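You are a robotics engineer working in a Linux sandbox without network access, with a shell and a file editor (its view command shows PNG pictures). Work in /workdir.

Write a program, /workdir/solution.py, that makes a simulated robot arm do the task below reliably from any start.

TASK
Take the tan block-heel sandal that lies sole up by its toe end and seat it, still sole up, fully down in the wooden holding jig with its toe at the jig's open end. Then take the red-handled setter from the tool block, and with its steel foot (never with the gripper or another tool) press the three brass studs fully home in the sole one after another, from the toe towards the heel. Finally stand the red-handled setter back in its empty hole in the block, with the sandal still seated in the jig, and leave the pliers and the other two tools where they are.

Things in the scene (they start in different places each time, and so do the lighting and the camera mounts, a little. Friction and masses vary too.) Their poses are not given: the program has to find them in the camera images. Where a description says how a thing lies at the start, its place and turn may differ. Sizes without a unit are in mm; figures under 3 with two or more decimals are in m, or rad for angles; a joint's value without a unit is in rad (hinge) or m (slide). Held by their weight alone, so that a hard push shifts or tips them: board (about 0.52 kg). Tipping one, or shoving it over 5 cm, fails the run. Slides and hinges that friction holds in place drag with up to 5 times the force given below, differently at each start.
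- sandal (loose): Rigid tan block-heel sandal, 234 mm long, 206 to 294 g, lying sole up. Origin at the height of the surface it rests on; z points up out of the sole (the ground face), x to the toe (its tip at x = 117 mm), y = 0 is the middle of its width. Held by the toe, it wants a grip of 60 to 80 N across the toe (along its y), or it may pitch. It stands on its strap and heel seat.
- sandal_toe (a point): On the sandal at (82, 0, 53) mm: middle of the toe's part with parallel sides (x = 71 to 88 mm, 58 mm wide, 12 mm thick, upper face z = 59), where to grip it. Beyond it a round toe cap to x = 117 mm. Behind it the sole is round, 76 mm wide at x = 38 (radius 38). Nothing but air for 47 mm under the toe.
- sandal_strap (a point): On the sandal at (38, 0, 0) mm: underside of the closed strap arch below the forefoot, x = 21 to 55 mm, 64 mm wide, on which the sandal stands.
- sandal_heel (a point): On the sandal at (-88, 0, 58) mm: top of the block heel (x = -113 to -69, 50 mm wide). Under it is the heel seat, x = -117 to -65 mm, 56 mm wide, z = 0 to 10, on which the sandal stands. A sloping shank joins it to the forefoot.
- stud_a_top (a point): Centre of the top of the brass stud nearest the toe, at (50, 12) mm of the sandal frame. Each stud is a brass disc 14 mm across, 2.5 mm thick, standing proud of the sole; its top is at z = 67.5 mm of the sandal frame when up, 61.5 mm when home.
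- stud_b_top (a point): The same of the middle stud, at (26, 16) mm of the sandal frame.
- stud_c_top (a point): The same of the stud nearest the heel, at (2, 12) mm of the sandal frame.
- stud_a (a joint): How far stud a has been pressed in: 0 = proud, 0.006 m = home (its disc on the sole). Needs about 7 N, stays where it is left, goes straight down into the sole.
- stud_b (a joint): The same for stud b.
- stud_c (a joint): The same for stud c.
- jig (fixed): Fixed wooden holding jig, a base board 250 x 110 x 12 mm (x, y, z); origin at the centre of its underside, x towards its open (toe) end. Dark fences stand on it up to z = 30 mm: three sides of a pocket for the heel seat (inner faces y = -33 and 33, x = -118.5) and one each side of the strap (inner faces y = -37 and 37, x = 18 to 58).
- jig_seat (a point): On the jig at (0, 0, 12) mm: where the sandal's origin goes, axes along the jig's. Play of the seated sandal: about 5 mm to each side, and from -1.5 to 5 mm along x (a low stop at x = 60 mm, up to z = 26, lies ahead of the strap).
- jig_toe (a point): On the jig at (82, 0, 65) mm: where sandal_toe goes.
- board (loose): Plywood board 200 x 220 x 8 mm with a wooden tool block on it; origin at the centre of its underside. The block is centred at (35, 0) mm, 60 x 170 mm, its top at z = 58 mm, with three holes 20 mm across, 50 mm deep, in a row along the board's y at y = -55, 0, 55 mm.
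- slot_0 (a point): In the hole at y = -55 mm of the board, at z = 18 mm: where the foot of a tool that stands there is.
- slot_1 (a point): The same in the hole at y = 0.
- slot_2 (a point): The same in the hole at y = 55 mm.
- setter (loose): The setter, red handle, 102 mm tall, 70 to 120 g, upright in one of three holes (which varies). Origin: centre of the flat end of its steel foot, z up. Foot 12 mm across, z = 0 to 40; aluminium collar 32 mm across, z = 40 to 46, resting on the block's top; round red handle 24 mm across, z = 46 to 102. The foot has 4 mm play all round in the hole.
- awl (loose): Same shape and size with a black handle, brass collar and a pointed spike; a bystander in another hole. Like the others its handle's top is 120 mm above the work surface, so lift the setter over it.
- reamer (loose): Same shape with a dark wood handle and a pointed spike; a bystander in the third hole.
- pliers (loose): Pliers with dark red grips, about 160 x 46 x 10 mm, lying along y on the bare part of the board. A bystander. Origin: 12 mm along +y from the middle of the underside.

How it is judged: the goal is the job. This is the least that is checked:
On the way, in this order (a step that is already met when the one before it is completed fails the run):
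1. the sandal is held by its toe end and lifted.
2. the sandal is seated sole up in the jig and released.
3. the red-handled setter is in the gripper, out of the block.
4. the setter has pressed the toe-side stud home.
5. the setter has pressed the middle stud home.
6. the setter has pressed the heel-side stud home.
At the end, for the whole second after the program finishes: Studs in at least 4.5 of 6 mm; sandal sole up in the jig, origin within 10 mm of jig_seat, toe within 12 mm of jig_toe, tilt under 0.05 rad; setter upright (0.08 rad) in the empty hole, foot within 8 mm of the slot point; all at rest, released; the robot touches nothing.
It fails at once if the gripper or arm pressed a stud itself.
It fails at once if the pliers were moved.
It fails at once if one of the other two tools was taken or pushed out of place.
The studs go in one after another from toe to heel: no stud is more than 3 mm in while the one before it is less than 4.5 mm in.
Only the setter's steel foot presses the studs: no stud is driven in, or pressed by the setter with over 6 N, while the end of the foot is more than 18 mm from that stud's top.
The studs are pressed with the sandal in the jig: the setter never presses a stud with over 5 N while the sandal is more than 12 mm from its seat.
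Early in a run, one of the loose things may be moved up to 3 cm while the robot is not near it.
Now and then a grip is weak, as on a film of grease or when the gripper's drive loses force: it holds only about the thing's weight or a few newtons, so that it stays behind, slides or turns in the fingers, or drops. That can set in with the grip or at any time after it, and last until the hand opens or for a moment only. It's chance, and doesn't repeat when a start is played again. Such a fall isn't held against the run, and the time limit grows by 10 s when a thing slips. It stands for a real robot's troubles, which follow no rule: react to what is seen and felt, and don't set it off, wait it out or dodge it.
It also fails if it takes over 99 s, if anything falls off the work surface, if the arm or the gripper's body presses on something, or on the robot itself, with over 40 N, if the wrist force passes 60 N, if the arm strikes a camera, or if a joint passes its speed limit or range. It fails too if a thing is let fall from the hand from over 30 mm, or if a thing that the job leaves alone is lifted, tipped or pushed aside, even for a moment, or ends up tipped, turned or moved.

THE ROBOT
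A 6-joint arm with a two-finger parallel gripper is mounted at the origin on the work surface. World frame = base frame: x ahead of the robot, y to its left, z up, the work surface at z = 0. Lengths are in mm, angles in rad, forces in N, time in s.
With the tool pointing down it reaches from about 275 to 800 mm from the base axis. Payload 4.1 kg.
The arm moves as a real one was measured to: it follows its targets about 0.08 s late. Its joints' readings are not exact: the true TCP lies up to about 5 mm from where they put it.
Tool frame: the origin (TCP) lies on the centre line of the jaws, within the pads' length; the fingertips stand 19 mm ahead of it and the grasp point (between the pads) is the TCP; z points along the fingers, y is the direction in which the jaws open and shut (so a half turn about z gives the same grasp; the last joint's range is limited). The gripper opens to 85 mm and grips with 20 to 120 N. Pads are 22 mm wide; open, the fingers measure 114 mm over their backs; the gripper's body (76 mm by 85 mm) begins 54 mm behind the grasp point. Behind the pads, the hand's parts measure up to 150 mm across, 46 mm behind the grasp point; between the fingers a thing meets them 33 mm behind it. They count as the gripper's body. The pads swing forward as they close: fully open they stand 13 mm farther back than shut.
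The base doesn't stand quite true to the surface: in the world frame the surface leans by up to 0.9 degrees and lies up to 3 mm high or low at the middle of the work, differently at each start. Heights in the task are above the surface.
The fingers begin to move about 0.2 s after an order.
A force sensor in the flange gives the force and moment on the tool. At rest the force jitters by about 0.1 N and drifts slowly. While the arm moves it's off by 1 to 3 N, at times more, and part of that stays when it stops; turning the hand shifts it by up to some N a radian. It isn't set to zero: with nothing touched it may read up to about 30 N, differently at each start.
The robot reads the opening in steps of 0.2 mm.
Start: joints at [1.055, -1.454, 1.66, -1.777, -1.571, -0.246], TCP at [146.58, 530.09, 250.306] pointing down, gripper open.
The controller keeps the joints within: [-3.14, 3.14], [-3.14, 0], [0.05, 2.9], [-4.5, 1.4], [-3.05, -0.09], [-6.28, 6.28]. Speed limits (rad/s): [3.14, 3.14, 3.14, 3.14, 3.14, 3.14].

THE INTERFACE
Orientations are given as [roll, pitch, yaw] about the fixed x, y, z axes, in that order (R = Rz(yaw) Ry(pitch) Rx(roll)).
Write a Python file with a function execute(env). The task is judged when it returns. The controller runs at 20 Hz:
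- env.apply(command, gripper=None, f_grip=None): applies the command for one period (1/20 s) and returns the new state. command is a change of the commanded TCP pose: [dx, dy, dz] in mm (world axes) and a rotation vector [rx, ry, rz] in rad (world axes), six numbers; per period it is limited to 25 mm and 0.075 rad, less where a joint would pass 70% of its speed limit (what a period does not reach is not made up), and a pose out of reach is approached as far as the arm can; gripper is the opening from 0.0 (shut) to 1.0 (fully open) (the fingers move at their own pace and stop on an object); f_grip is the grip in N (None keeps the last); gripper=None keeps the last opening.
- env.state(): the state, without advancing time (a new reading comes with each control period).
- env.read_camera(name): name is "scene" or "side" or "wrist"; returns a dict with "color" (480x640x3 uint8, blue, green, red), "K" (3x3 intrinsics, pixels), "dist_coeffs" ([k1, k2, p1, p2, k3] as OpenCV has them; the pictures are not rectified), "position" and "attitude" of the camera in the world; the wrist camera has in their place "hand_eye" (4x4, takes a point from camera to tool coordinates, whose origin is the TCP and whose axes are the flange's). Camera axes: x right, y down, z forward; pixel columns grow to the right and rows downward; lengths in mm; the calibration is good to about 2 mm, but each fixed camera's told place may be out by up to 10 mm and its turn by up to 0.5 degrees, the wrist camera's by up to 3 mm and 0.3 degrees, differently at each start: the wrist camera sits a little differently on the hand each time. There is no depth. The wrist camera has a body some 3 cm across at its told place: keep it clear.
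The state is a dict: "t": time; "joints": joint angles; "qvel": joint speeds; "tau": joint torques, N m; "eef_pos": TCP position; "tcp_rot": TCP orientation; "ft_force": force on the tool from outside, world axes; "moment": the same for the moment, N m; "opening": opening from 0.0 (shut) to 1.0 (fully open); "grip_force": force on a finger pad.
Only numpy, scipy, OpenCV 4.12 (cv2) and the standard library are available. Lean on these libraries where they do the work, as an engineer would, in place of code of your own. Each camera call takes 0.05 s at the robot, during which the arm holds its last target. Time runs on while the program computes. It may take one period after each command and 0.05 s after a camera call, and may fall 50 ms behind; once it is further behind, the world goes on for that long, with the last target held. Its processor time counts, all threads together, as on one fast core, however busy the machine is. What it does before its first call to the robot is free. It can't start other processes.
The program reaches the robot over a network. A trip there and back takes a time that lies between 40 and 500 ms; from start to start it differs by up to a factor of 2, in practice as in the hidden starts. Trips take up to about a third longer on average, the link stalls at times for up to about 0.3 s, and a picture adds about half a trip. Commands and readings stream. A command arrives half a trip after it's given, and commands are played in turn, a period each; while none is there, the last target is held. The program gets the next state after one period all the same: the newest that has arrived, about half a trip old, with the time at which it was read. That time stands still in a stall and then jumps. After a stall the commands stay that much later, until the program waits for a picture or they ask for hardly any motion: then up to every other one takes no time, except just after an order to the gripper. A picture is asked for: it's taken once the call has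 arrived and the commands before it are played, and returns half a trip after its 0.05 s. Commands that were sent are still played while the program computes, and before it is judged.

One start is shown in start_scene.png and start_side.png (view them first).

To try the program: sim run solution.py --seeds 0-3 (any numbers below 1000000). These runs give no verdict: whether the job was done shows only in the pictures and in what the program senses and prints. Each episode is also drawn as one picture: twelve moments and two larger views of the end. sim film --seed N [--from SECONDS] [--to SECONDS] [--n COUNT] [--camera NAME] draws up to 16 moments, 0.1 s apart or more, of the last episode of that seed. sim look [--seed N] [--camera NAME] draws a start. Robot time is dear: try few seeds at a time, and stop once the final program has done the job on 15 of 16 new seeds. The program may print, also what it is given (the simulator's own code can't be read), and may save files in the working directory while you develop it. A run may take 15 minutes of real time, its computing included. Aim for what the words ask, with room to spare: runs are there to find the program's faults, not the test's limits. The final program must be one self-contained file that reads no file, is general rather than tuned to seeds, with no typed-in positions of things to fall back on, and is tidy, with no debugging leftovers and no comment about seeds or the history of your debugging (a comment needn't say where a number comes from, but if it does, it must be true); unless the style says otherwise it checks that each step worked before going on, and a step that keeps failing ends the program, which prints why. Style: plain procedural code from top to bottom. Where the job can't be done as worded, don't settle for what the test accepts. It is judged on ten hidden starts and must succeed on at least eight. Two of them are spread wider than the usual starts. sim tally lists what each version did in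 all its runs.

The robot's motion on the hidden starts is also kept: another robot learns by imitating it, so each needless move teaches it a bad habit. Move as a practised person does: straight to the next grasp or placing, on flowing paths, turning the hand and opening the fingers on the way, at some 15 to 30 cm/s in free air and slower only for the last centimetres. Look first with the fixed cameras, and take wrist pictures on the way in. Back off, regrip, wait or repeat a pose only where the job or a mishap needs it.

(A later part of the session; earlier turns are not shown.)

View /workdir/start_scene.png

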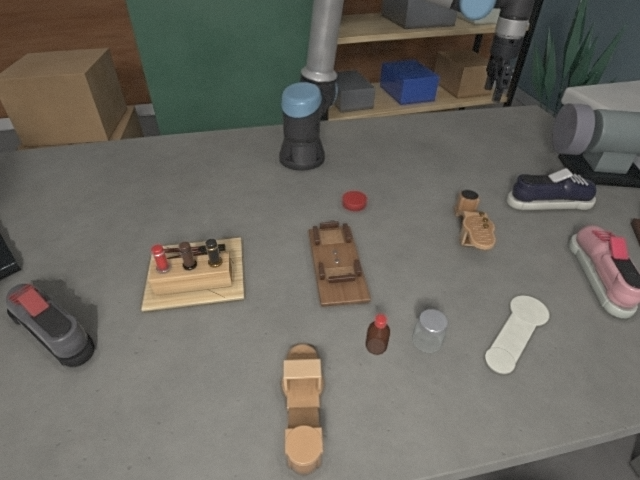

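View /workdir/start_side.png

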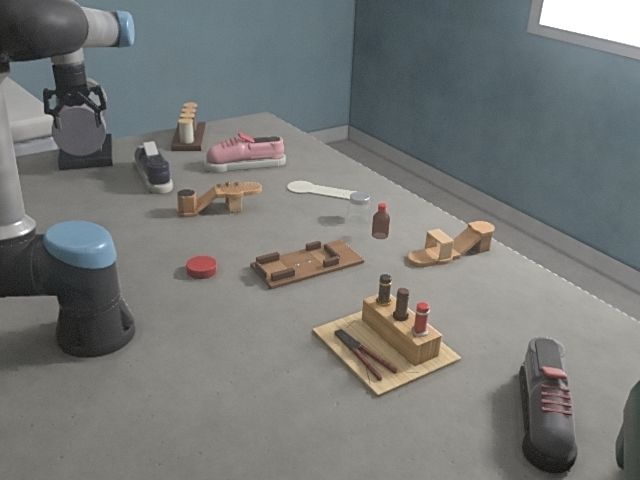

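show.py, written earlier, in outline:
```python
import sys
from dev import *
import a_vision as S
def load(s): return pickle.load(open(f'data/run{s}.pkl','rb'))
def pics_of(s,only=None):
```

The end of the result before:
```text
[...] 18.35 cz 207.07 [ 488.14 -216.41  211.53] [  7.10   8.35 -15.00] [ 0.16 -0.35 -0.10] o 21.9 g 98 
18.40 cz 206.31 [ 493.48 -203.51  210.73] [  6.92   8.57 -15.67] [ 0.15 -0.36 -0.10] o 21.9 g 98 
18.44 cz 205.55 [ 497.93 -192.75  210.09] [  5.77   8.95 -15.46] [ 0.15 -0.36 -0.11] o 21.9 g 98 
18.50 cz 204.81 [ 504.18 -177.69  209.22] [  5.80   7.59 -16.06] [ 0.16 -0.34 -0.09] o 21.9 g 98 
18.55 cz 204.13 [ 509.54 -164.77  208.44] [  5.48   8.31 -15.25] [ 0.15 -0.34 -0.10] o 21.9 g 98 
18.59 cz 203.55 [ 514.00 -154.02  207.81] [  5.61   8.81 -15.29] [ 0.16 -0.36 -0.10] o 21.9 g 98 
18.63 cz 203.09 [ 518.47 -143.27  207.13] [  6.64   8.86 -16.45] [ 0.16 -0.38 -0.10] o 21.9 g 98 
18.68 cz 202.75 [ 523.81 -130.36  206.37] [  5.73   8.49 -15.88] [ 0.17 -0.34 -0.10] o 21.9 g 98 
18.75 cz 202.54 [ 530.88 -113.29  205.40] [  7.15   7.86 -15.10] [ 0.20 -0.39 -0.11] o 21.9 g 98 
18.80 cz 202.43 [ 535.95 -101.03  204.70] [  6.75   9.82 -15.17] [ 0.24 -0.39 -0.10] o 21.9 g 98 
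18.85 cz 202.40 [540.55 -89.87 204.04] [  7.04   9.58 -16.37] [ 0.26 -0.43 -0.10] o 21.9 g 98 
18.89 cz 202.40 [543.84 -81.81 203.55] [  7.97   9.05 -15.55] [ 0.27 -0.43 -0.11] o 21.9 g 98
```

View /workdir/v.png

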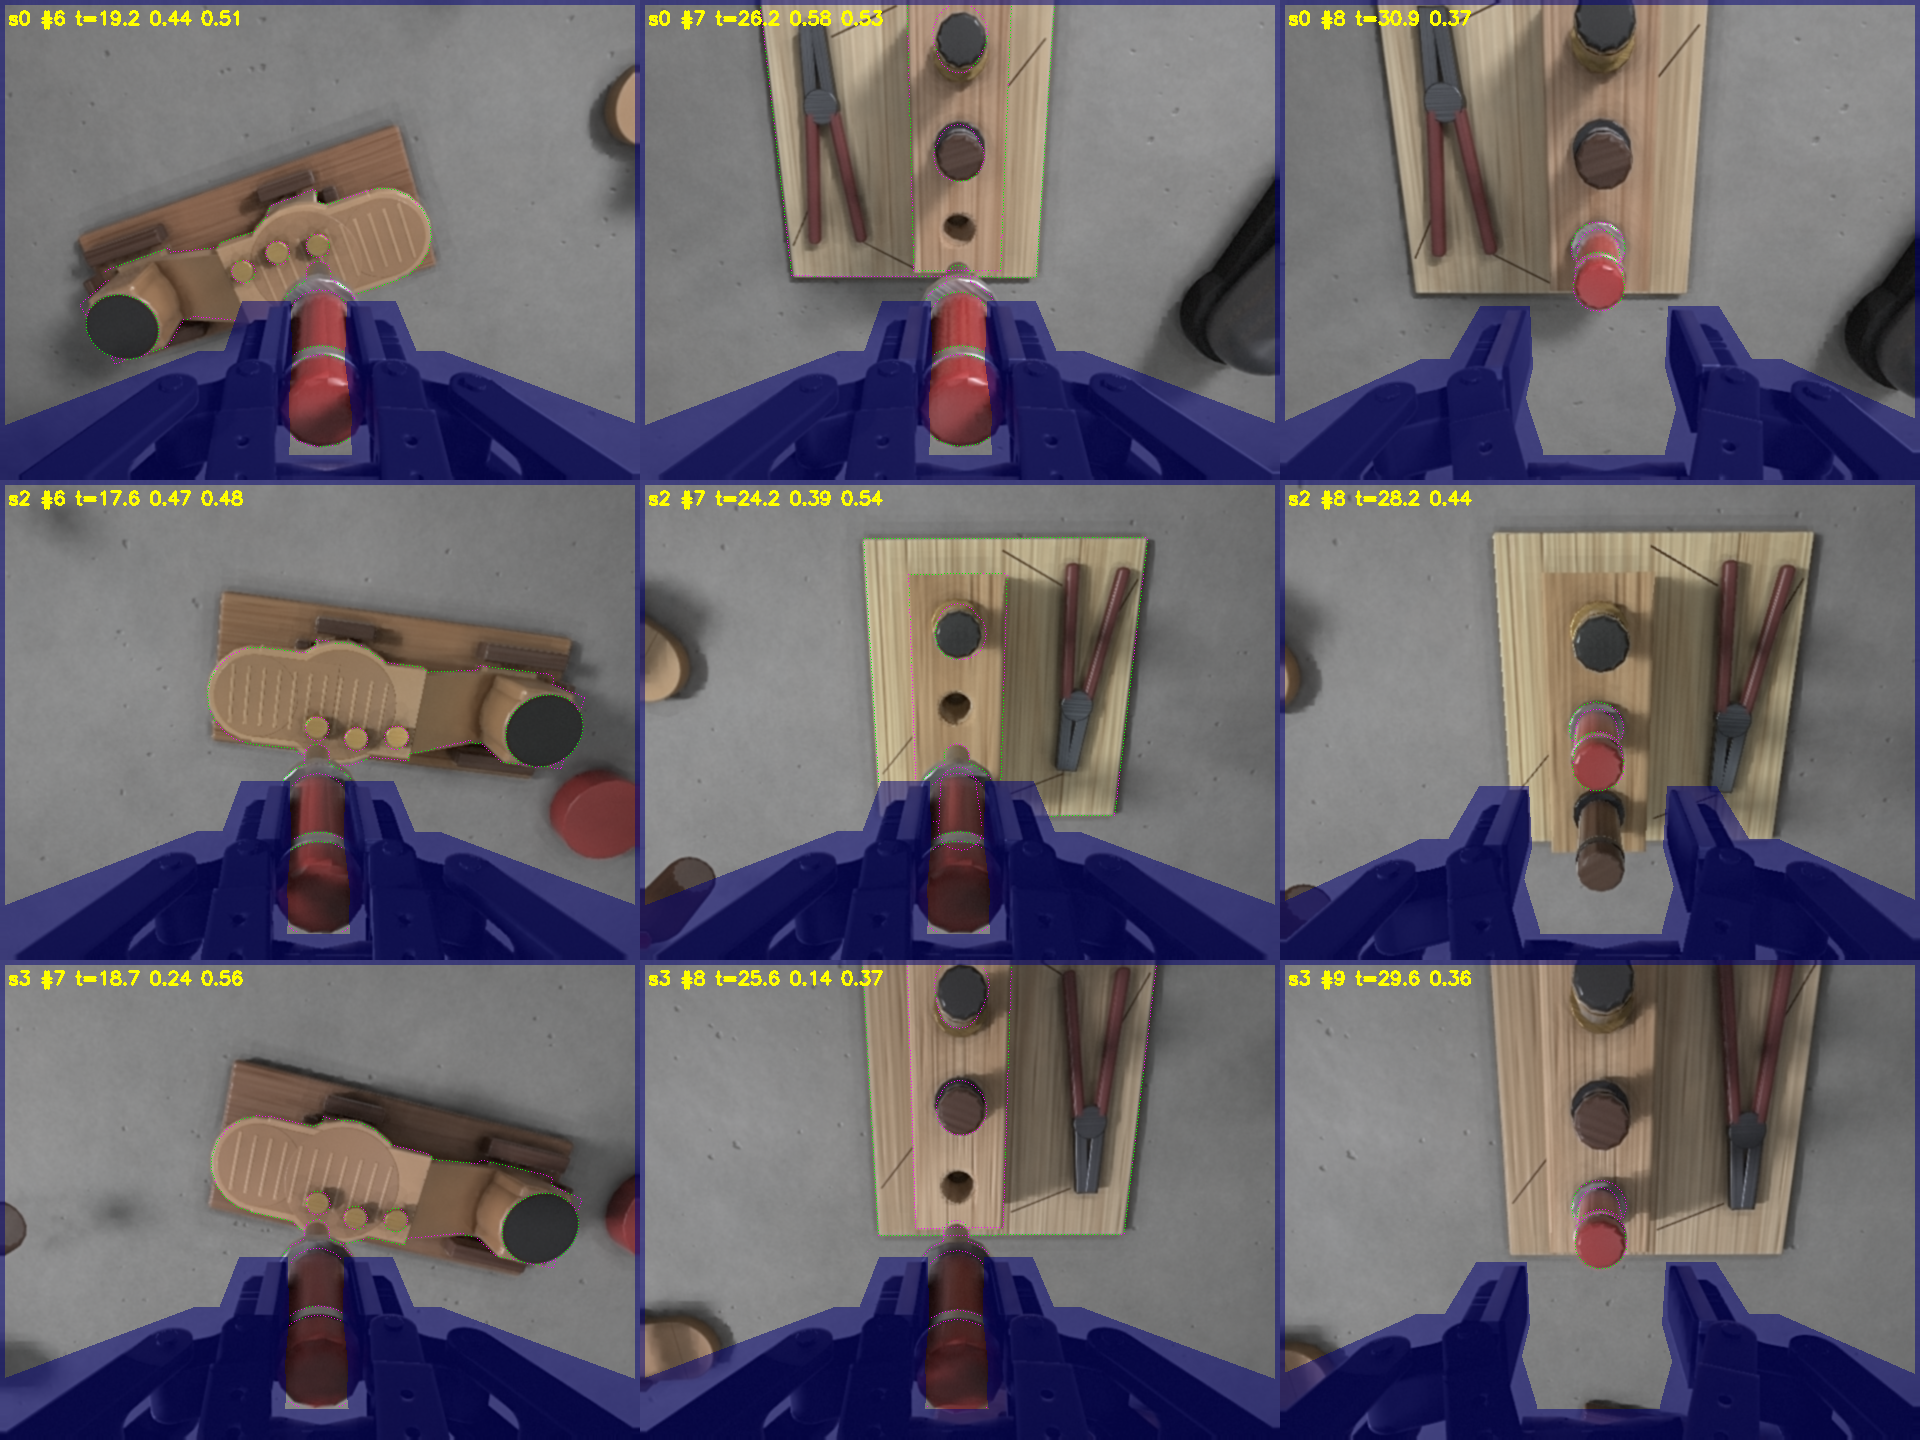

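```bash
cd /workdir; mkdir -p w; for s in $(seq 0 29); do f=$(sim look --seed $s --camera wrist | awk '{print $2}'); mv $f w/$s.png; done; cat > t8.py <<'E'
from show import *
np.set_printoptions(precision=2,suppress=True)
sh=dict(load(0)[0][1][1]); E=[];ims=[]
for s in range(30):
    sh['color']=cv2.imread(f'w/{s}.png')
    v=S.make_view(sh,sh['hand_eye']); v["hidden"][int(S.project(v, (11, 0, -12))[1]):] = 1
    T,q=S.fit(v,S.PADS,np.eye(4),(2,2,2,.002,.002,.003),reaches=(16,8,4,3,3)); E.append(S.twist(T)[:3]); print(s,E[-1],q)
    o=overlay(S,v,[(S.PADS,T)],sc=3); ims.append(np.hstack([o[880:1120,400:640],o[880:1120,1280:1520]]))
print(np.mean(E,0),np.std(E,0)); sheet(ims[:20],4,'v.png')
E
python3 t8.py; python3 show.py t 0 28.3 30 2
```

View /workdir/v.png

```text
0 [-3.13  2.24 -2.3 ] 0.9739749
1 [-2.45 -0.5  -2.32] 0.7619048
2 [-3.44  1.75 -1.8 ] 0.7948718
3 [-1.55  1.23 -2.47] 0.67391306
4 [-0.72  1.54  0.15] 0.5903149
5 [ 0.47  1.89 -0.16] 0.56711715
6 [-1.83  2.02 -3.25] 0.7209302
7 [-1.56  0.54 -2.11] 0.91318214
8 [-2.17  0.12 -2.14] 0.7740085
9 [-1.77  2.23 -1.9 ] 0.5943193
10 [-2.96 -0.43 -0.89] 0.7319176
11 [-3.64  2.19 -1.25] 0.7948718
12 [-1.06  1.13 -2.32] 0.6
13 [-1.57  2.67 -2.63] 0.67391306
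14 [-2.75  1.94 -2.31] 0.8687582
15 [-1.52 -1.15 -2.47] 0.6272259
16 [-3.09  0.72 -3.07] 0.8598491
17 [-0.15  1.   -2.23] 0.6195094
18 [-3.22  1.75 -3.29] 0.810445
19 [-2.04 -0.23 -1.75] 0.8
20 [-1.68  1.18 -2.27] 0.5812645
21 [-0.66  1.31 -2.06] 0.6388699
22 [-2.36  1.81 -1.14] 0.73333335
23 [-2.49  1.67 -3.14] 0.69938505
24 [ 0.48 -0.86  0.05] 0.75
25 [-2.55 -0.36 -2.1 ] 0.78571427
26 [-3.59  0.74 -2.67] 0.8611111
27 [-1.33  3.06 -0.77] 0.79957753
28 [-0.08  0.05 -0.74] 0.66071427
29 [-2.99  1.71 -2.85] 0.81578946
[-1.91  1.1  -1.94] [1.15 1.08 0.93]
28.31 cz 103.37 [ 396.29 -437.59  126.66] [  6.61   8.51 -14.81] [ 0.17 -0.35 -0.11] o 21.9 g 98 
28.42 cz 97.62 [ 396.30 -437.60  119.09] [  5.82   8.26 -14.62] [ 0.16 -0.36 -0.11] o 21.9 g 98 
28.42 cz 95.44 [ 396.30 -437.60  119.09] [  5.82   8.26 -14.62] [ 0.16 -0.36 -0.11] o 21.9 g 98 
28.42 cz 93.94 [ 396.30 -437.60  119.09] [  5.82   8.26 -14.62] [ 0.16 -0.36 -0.11] o 21.9 g 98 
28.72 cz 93.56 [ 396.14 -437.39   99.80] [  7.44   9.05 -15.61] [ 0.18 -0.39 -0.12] o 21.9 g 98 
28.82 cz 93.56 [ 396.25 -437.53   99.63] [  6.86   8.81 -15.18] [ 0.19 -0.36 -0.11] o 21.9 g 98 
28.90 cz 93.56 [ 396.24 -437.53   97.30] [  6.84   7.86 -15.42] [ 0.15 -0.36 -0.11] o 21.9 g 98 
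29.02 cz 93.56 [ 396.20 -437.45   94.86] [ 6.01 10.26 -7.97] [ 0.52 -0.11 -0.11] o 21.9 g 98 
29.12 cz 93.56 [ 396.46 -437.94   94.66] [ 4.90 11.28  0.62] [ 1.04  0.21 -0.11] o 21.9 g 99 
29.22 cz 93.56 [ 396.50 -437.97   94.67] [ 4.72 11.18 -0.41] [ 1.03  0.22 -0.11] o 21.9 g 99 
29.31 cz 93.56 [ 396.50 -437.97   94.67] [ 4.63 11.28 -0.20] [ 1.02  0.21 -0.11] o 21.9 g 99 
29.42 cz 93.56 [ 396.50 -437.98   94.67] [  7.32   7.46 -10.31] [ 0.09 -0.46 -0.10] o 22.6 g 62 
29.51 cz 93.56 [ 396.25 -437.55   93.74] [  6.61   8.40 -14.90] [ 0.15 -0.35 -0.11] o 35.2 g 0 
29.62 cz 93.56 [ 396.23 -437.52   93.56] [  6.41   8.36 -14.81] [ 0.15 -0.35 -0.11] o 49.5 g 0 
29.72 cz 94.17 [ 396.24 -437.55   93.57] [  6.59   8.21 -14.88] [ 0.15 -0.36 -0.10] o 50.1 g 0 
29.82 cz 98.81 [ 396.23 -437.55   93.58] [  6.60   8.55 -14.78] [ 0.16 -0.35 -0.11] o 50.1 g 0 
29.90 cz 109.78 [ 396.24 -437.53   93.61] [  6.63   8.50 -15.26] [ 0.16 -0.35 -0.11] o 50.1 g 0
```

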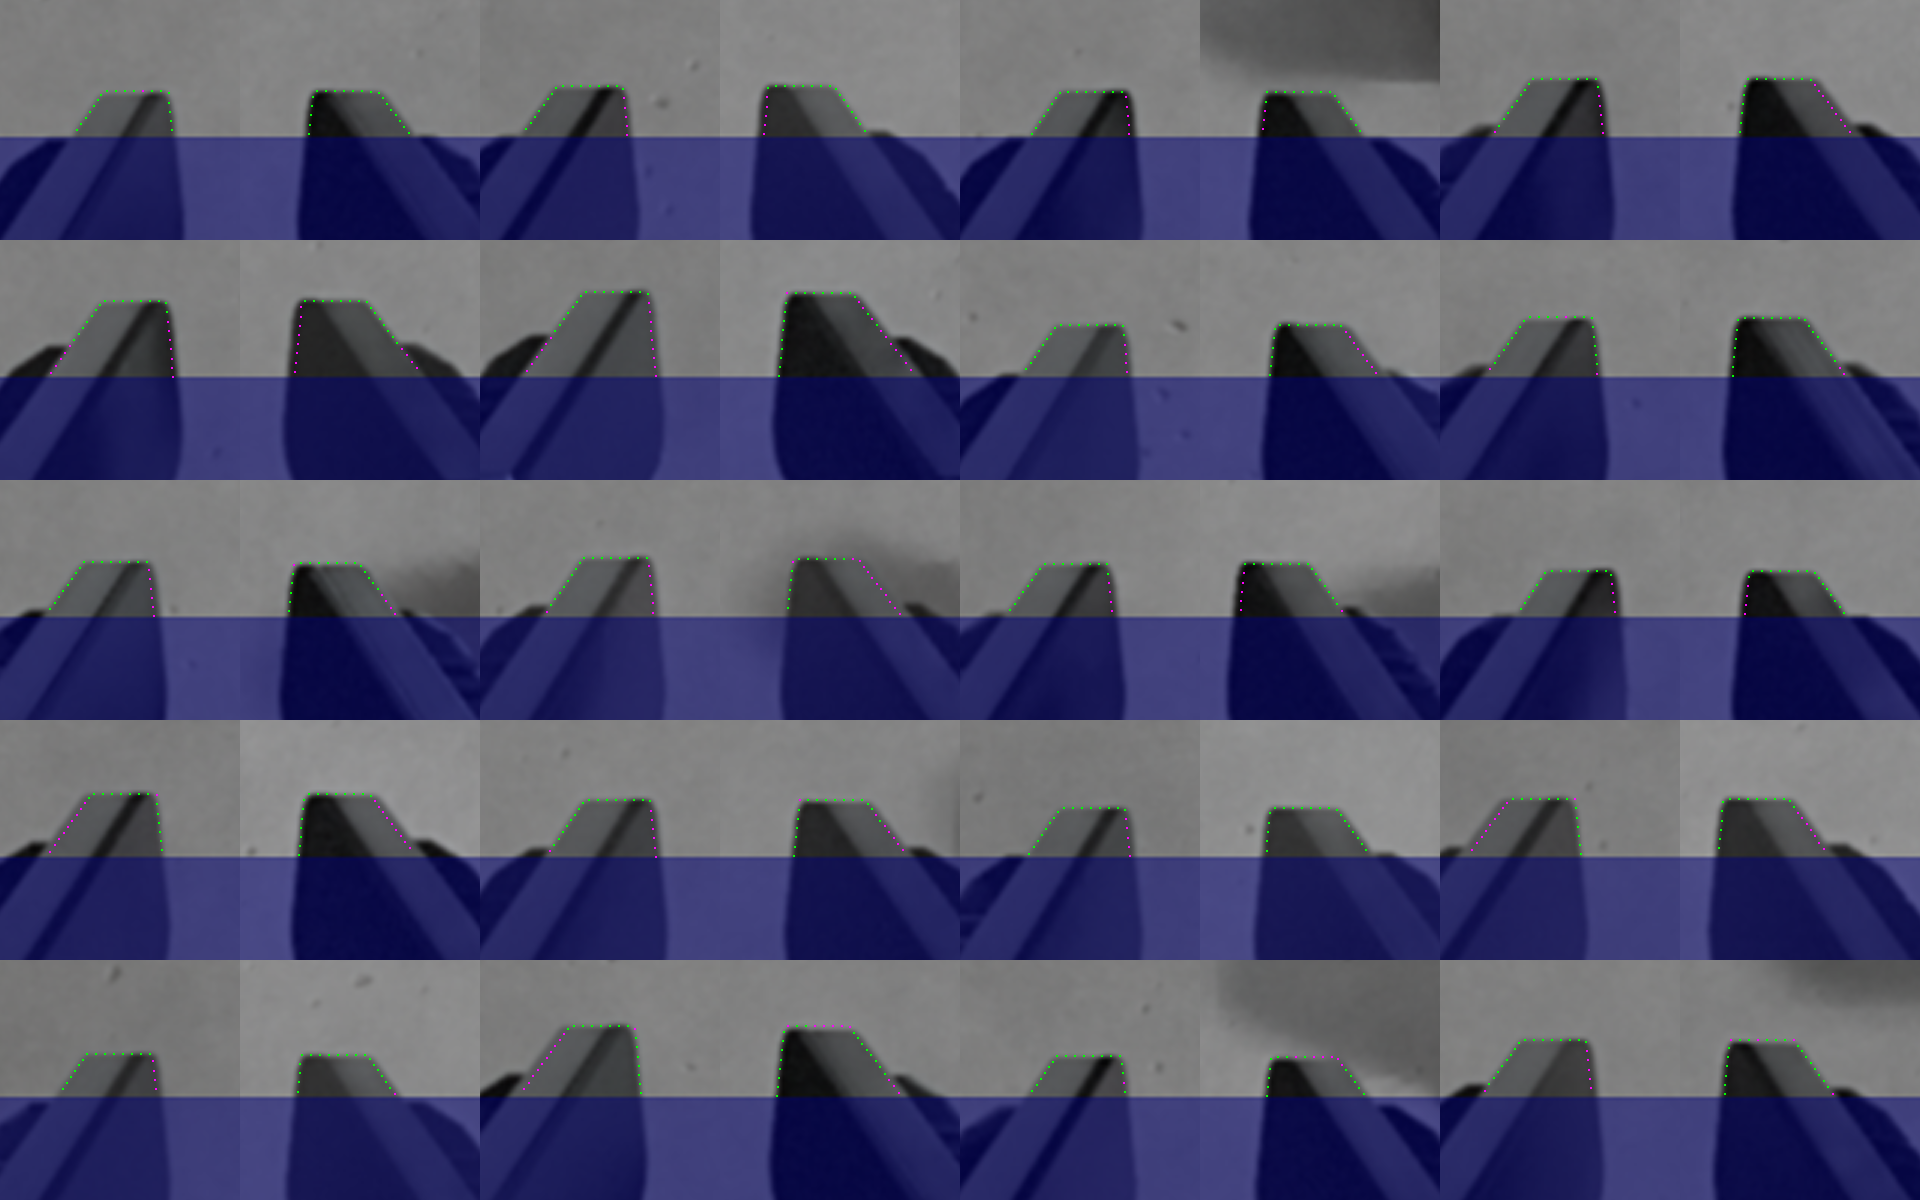

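```bash
cd /workdir; cat > t9.py <<'E'
from show import *
np.set_printoptions(precision=3,suppress=True,linewidth=200)
sh=dict(load(0)[0][1][1])
vs=[]
for s in range(12):
    sh['color']=cv2.imread(f'w/{s}.png')
    v=S.make_view(sh,sh['hand_eye']); v["hidden"][int(S.project(v, (11, 0, -9))[1]):] = 1; vs.append(v)
for a,b in ((42.5,49.5),(42.5,50),(42.5,50.5),(42.2,50)):
    P=[(S.box(-11,11,a,b,-31,6),S.BLACK),(S.box(-11,11,-b,-a,-31,6),S.BLACK)]
    r=[S.fit(v,P,np.eye(4),(2,2,2,.002,.002,.003),reaches=(16,8,4,3,3)) for v in vs]
    print(a,b,np.mean([q for _,q in r]),np.mean([T[:3,3] for T,_ in r],0))
pics,log,fits=load(0)
f=[f for f in fits if f[0]==5 and len(f[3])==4]; f=max(f,key=lambda f:f[7])
v=S.make_view(pics[5][1],f[1]); v['hidden']=np.unpackbits(f[2]).reshape(480,640)
print(fmt(S,f[6]),f[7])
cv2.imwrite('v.png',overlay(S,v,[(f[3],f[6])],sc=4)[:1300,300:1800])
for m in (f[3],f[3][:1],f[3][:2],f[3][:1]+f[3][2:]):
  for dz in (0,-4):
    T,q=S.fit(v,m,S.raised(f[6],dz),(30,30,5,.02,.02,.3),[(f[3][1:],f[6])] if len(m)==1 else []); print(len(m),dz,fmt(S,T),q)
E
python3 t9.py
```

View /workdir/v.png

```text
42.5 49.5 0.81102157 [-2.077  1.23  -1.748]
42.5 50 0.95556974 [-2.525  1.348 -0.946]
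42.5 50.5 0.9397734 [-2.954  1.373 -0.306]
42.2 50 0.9348046 [-2.429  1.363 -1.238]
  393.9  -371.4   -0.2 |  0.001  0.005 -0.505 0.5491985
4 0   393.9  -371.4   -0.3 |  0.001  0.005 -0.505 0.552068
4 -4   393.9  -371.4   -0.3 |  0.000  0.006 -0.505 0.5476869
1 0   393.7  -371.9   -0.7 |  0.008  0.008 -0.504 0.5711684
1 -4   393.7  -371.9   -0.8 |  0.008  0.009 -0.504 0.5772264
2 0   393.7  -371.8   -0.2 |  0.010  0.003 -0.504 0.628594
2 -4   393.7  -371.8   -0.2 |  0.010  0.003 -0.504 0.6306299
3 0   394.2  -370.9   -0.8 |  0.004  0.008 -0.504 0.48389637
3 -4   393.9  -371.3   -1.0 |  0.001  0.009 -0.503 0.5064861
```

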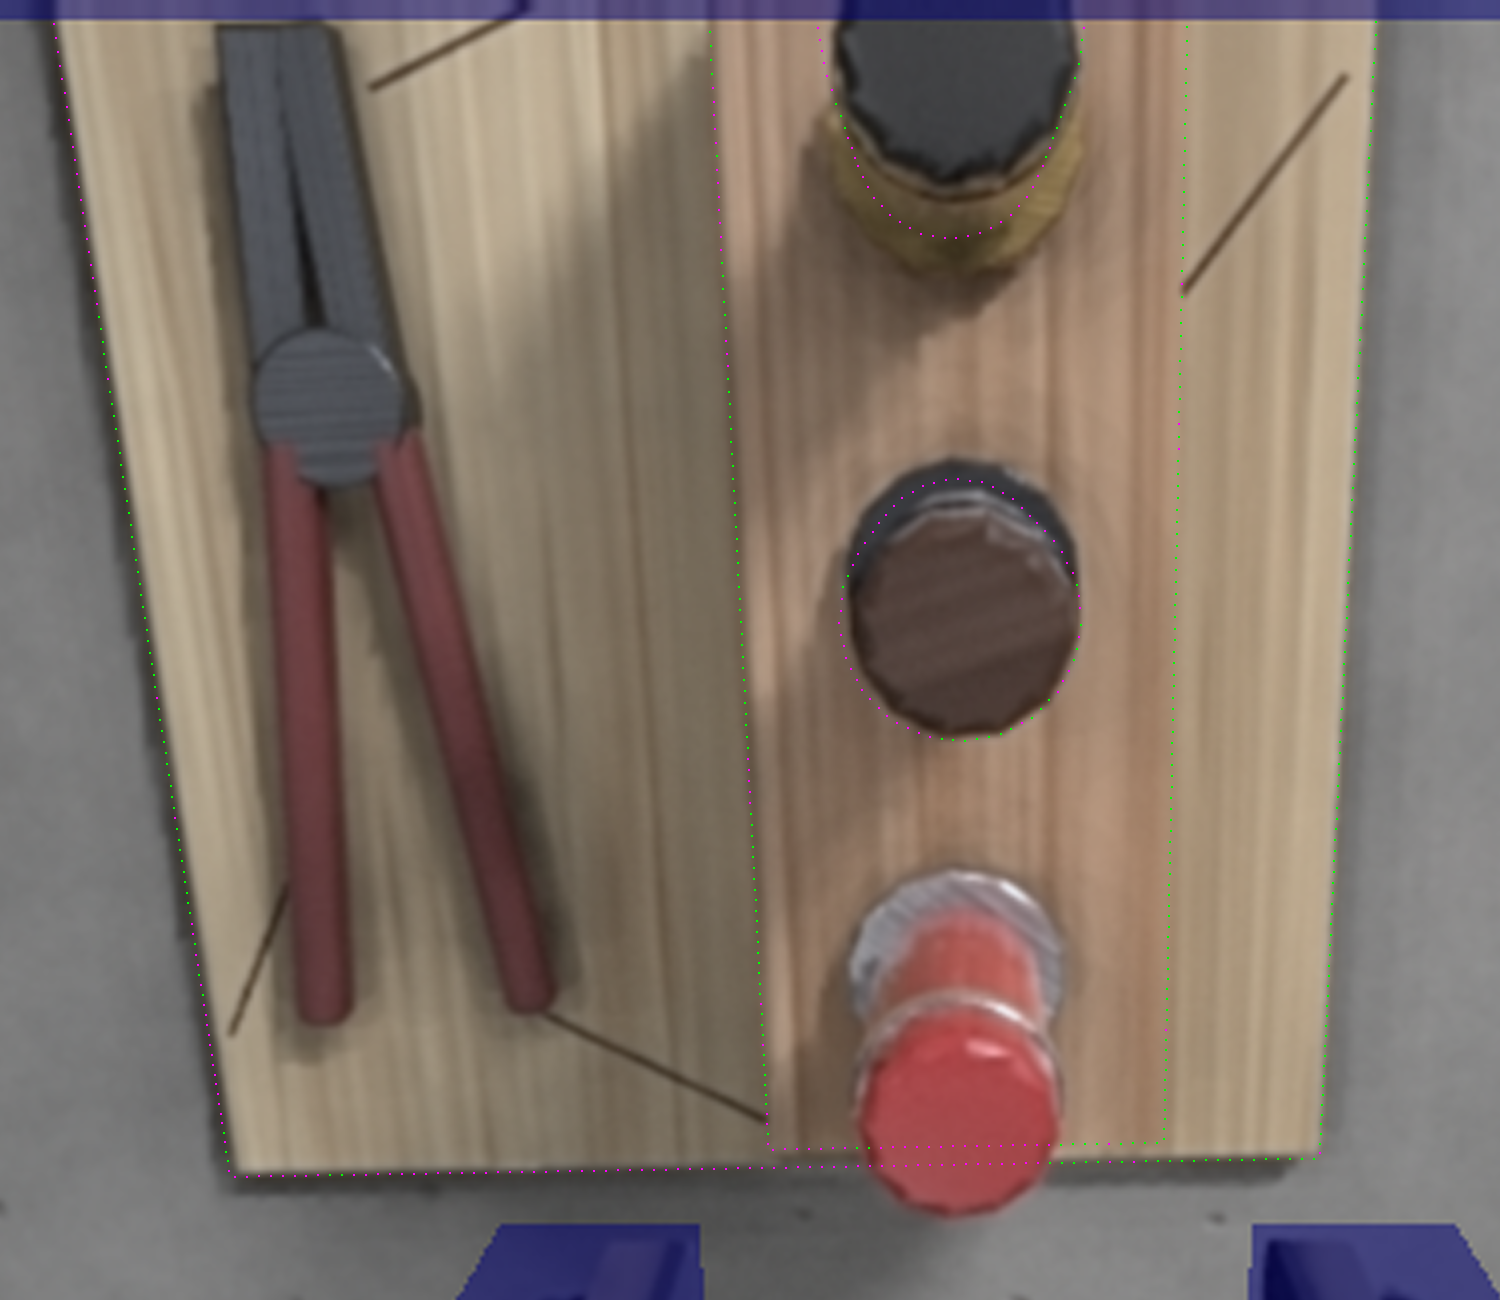

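```bash
cd /workdir; cat > t10.py <<'E'
from show import *
np.set_printoptions(precision=2,suppress=True,linewidth=200)
for s in sys.argv[1:]:
    pics,log,fits=load(s); print('seed',s)
    for i in range(2,len(pics)):
        best={}
        for f in fits:
            if f[0]==i and (len(f[3]) not in best or f[7]>best[len(f[3])][7]): best[len(f[3])]=f
        for k,f in best.items(): print('  pic',i,{12:'sandal',9:'jig',4:'board',5:'setter'}.get(k,k),fmt(S,f[6]),'%.2f'%f[7])
    F=np.array([l[2]['ft_force'][2] for l in log]); F-=np.median(F)
    on=False
    for i,l in enumerate(log):
        if F[i]>3 and not on: print('  contact t %.2f'%l[2]['t'],l[2]['eef_pos'],'f %.1f peak %.1f gap %.0f'%(F[i],F[i:i+20].max(),l[2]['opening']*85)); on=True
        if F[i]<1: on=False
E
python3 t10.py 0 2 3
```

```text
seed 0
  pic 2 sandal   549.7   183.2    3.5 |  0.007 -0.003 -0.852 0.69
  pic 3 sandal   563.4   -79.2  104.5 |  0.000  0.017 -0.184 0.25
  pic 3 jig   499.8   -64.5    0.0 |  0.001 -0.000 -0.166 0.76
  pic 4 sandal   502.0   -63.2   11.9 |  0.032 -0.012 -0.152 0.71
  pic 5 board   393.9  -371.4   -0.2 |  0.001  0.005 -0.505 0.55
  pic 5 setter   396.0  -437.3   17.6 |  0.004 -0.001  1.066 0.38
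  pic 6 setter   551.7   -62.7  198.5 |  0.005 -0.018  1.066 0.44
  pic 6 sandal   501.7   -64.2   11.0 |  0.022 -0.012 -0.150 0.51
  pic 7 setter   397.2  -439.0  211.9 |  0.005  0.001  1.066 0.58
  pic 7 board   394.6  -370.4    0.0 |  0.009  0.003 -0.510 0.53
  pic 8 setter   396.5  -436.6   17.4 |  0.002 -0.009  1.061 0.37
  contact t 5.12 [603.6  121.24  55.06] f 8.9 peak 8.9 gap 56
  contact t 10.47 [582.45 -78.45  65.4 ] f 4.5 peak 16.4 gap 56
  contact t 16.40 [ 396.34 -437.69   94.86] f 3.3 peak 3.6 gap 22
  contact t 20.15 [552.39 -61.45 158.42] f 12.2 peak 29.8 gap 22
  contact t 21.45 [529.25 -53.86 158.84] f 10.5 peak 33.9 gap 22
  contact t 22.79 [505.01 -54.19 158.65] f 11.9 peak 60.4 gap 22
  contact t 29.02 [ 396.2  -437.45   94.86] f 7.4 peak 16.0 gap 22
seed 2
  pic 2 sandal   428.1   397.7    1.4 |  0.005 -0.009  0.006 0.70
  pic 3 sandal   479.9   148.0  105.8 | -0.000 -0.006  0.026 0.03
  pic 3 jig   403.9   140.0   -2.4 |  0.001  0.002  0.039 0.96
  pic 4 sandal   405.9   140.6    9.5 |  0.006 -0.014  0.040 0.69
  pic 5 board   495.9  -171.1   -4.3 |  0.014 -0.005  0.167 0.50
  pic 5 setter   530.9  -164.2   13.7 |  0.005  0.014 -1.404 0.47
  pic 6 setter   454.1   154.1  200.6 |  0.005  0.000 -1.404 0.47
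  pic 6 sandal   406.0   143.0    8.8 |  0.010 -0.027  0.042 0.48
  pic 7 setter   530.1  -165.7  213.5 |  0.005 -0.000 -1.404 0.39
  pic 7 board   495.8  -171.0   -3.4 |  0.012 -0.017  0.171 0.54
  pic 8 setter   532.0  -164.1   15.1 |  0.017  0.012 -1.399 0.44
  contact t 4.13 [509.91 398.01  53.33] f 4.4 peak 6.7 gap 56
  contact t 9.66 [488.07 143.19  61.79] f 9.2 peak 13.2 gap 56
  contact t 15.03 [ 530.94 -165.47   91.  ] f 4.3 peak 4.3 gap 22
  contact t 18.47 [453.54 155.24 154.94] f 12.5 peak 20.0 gap 22
  contact t 20.06 [429.47 158.25 154.76] f 11.5 peak 21.0 gap 22
  contact t 21.46 [405.49 153.23 154.7 ] f 11.1 peak 19.8 gap 22
  contact t 26.52 [ 530.95 -165.49   90.8 ] f 15.0 peak 17.7 gap 22
seed 3
  pic 2 sandal   519.2   224.3   -2.3 |  0.008 -0.014 -0.094 0.77
  pic 3 sandal   598.9   215.1   82.7 |  0.003 -0.058 -0.096 0.93
  pic 4 sandal   529.0    -1.6  105.8 | -0.000 -0.010 -0.406 0.09
  pic 4 jig   452.0    32.7   -4.4 |  0.000  0.005 -0.398 0.92
  pic 5 sandal   455.0    33.1    7.4 |  0.030 -0.027 -0.394 0.73
  pic 6 board   459.7  -303.8   -4.8 |  0.010 -0.024 -0.169 0.37
  pic 6 setter   502.8  -255.1   14.3 |  0.024  0.010 -1.739 0.37
  pic 7 setter   501.2    24.4  198.6 |  0.023 -0.007 -1.740 0.24
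  pic 7 sandal   455.1    33.9    5.4 |  0.028 -0.036 -0.400 0.56
  pic 8 setter   501.1  -254.5  214.7 |  0.023 -0.013 -1.740 0.14
  pic 8 board   460.2  -304.0   -4.4 |  0.013 -0.028 -0.166 0.37
  pic 9 setter   503.3  -254.4   15.2 |  0.028  0.013 -1.736 0.36
  contact t 4.92 [600.17 216.19  49.79] f 14.3 peak 14.3 gap 57
  contact t 10.86 [529.79  -0.05  62.37] f 3.1 peak 28.6 gap 56
  contact t 16.40 [ 500.95 -255.64   91.46] f 8.2 peak 8.2 gap 22
  contact t 19.62 [501.04  24.21 153.44] f 11.8 peak 23.2 gap 22
  contact t 20.97 [480.42  37.25 153.35] f 11.8 peak 12.3 gap 22
  contact t 23.02 [456.86  42.91 150.8 ] f 11.7 peak 21.8 gap 22
```

```bash
cd /workdir; cat > t11.py <<'E'
from show import *
np.set_printoptions(precision=3,suppress=True,linewidth=200)
def vw(s,i):
    pics,log,fits=load(s); fs=[f for f in fits if f[0]==i]
    v=S.make_view(pics[i][1],fs[0][1]); v['hidden']=np.unpackbits(fs[0][2]).reshape(480,640); return v,fs,pics[i][2]
ims=[]
for s,i,j in ((0,3,4),(2,3,4),(3,4,5),(4,4,6)):
    v,fs,st=vw(s,i); jig=[f for f in fs if len(f[3])==9][0][6]; print(s,'hand yaw %.3f'%st['tcp_rot'][2]); print(' jig  ',fmt(S,jig))
    held=S.pose(st['eef_pos'],st['tcp_rot'])@np.linalg.inv(S.pose((82,0,51),(np.pi,0,0)))
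    T,q=S.fit(v,S.JIG,jig,(30,30,5,.03,.03,.05),[(S.SANDAL,held)]); print(' jig2 ',fmt(S,T),q)
    ims.append(overlay(S,v,[(S.JIG,T),(S.SANDAL,held)],sc=3)[380:1100,550:1350])
    v,fs,st=vw(s,j); sd=max(fs,key=lambda f:f[7])[6]; print(' sand ',fmt(S,sd))
    T,q=S.fit(v,S.JIG,jig,(30,30,5,.03,.03,.05),[(S.SANDAL,sd)]); print(' jig3 ',fmt(S,T),q)
sheet(ims,2,'v.png')
E
python3 t11.py
```

View /workdir/v.png

```text
0 hand yaw -0.184
 jig     499.8   -64.5    0.0 |  0.001 -0.000 -0.166
 jig2    499.8   -64.5   -0.1 |  0.005 -0.001 -0.166 0.7551116
 sand    502.0   -63.2   11.9 |  0.032 -0.012 -0.152
 jig3    500.7   -62.6   -0.1 |  0.002 -0.008 -0.171 0.60060954
2 hand yaw 0.026
 jig     403.9   140.0   -2.4 |  0.001  0.002  0.039
 jig2    404.0   140.0   -2.9 |  0.005 -0.003  0.038 0.9622973
 sand    405.9   140.6    9.5 |  0.006 -0.014  0.040
 jig3    405.1   141.4   -2.7 |  0.006 -0.008  0.036 0.6268272
3 hand yaw -0.406
 jig     452.0    32.7   -4.4 |  0.000  0.005 -0.398
 jig2    452.0    32.7   -5.0 |  0.003  0.001 -0.398 0.92113954
 sand    455.0    33.1    7.4 |  0.030 -0.027 -0.394
 jig3    453.9    34.0   -6.9 | -0.004 -0.015 -0.402 0.48411268
4 hand yaw -0.221
 jig     498.3    76.6   -1.2 |  0.000  0.002 -0.211
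 jig2    498.3    76.6   -1.2 |  0.000  0.002 -0.211 0.7542934
 sand    499.0    76.3   11.8 |  0.001 -0.002 -0.203
 jig3    498.4    77.5   -1.0 | -0.004 -0.000 -0.211 0.73454905
```

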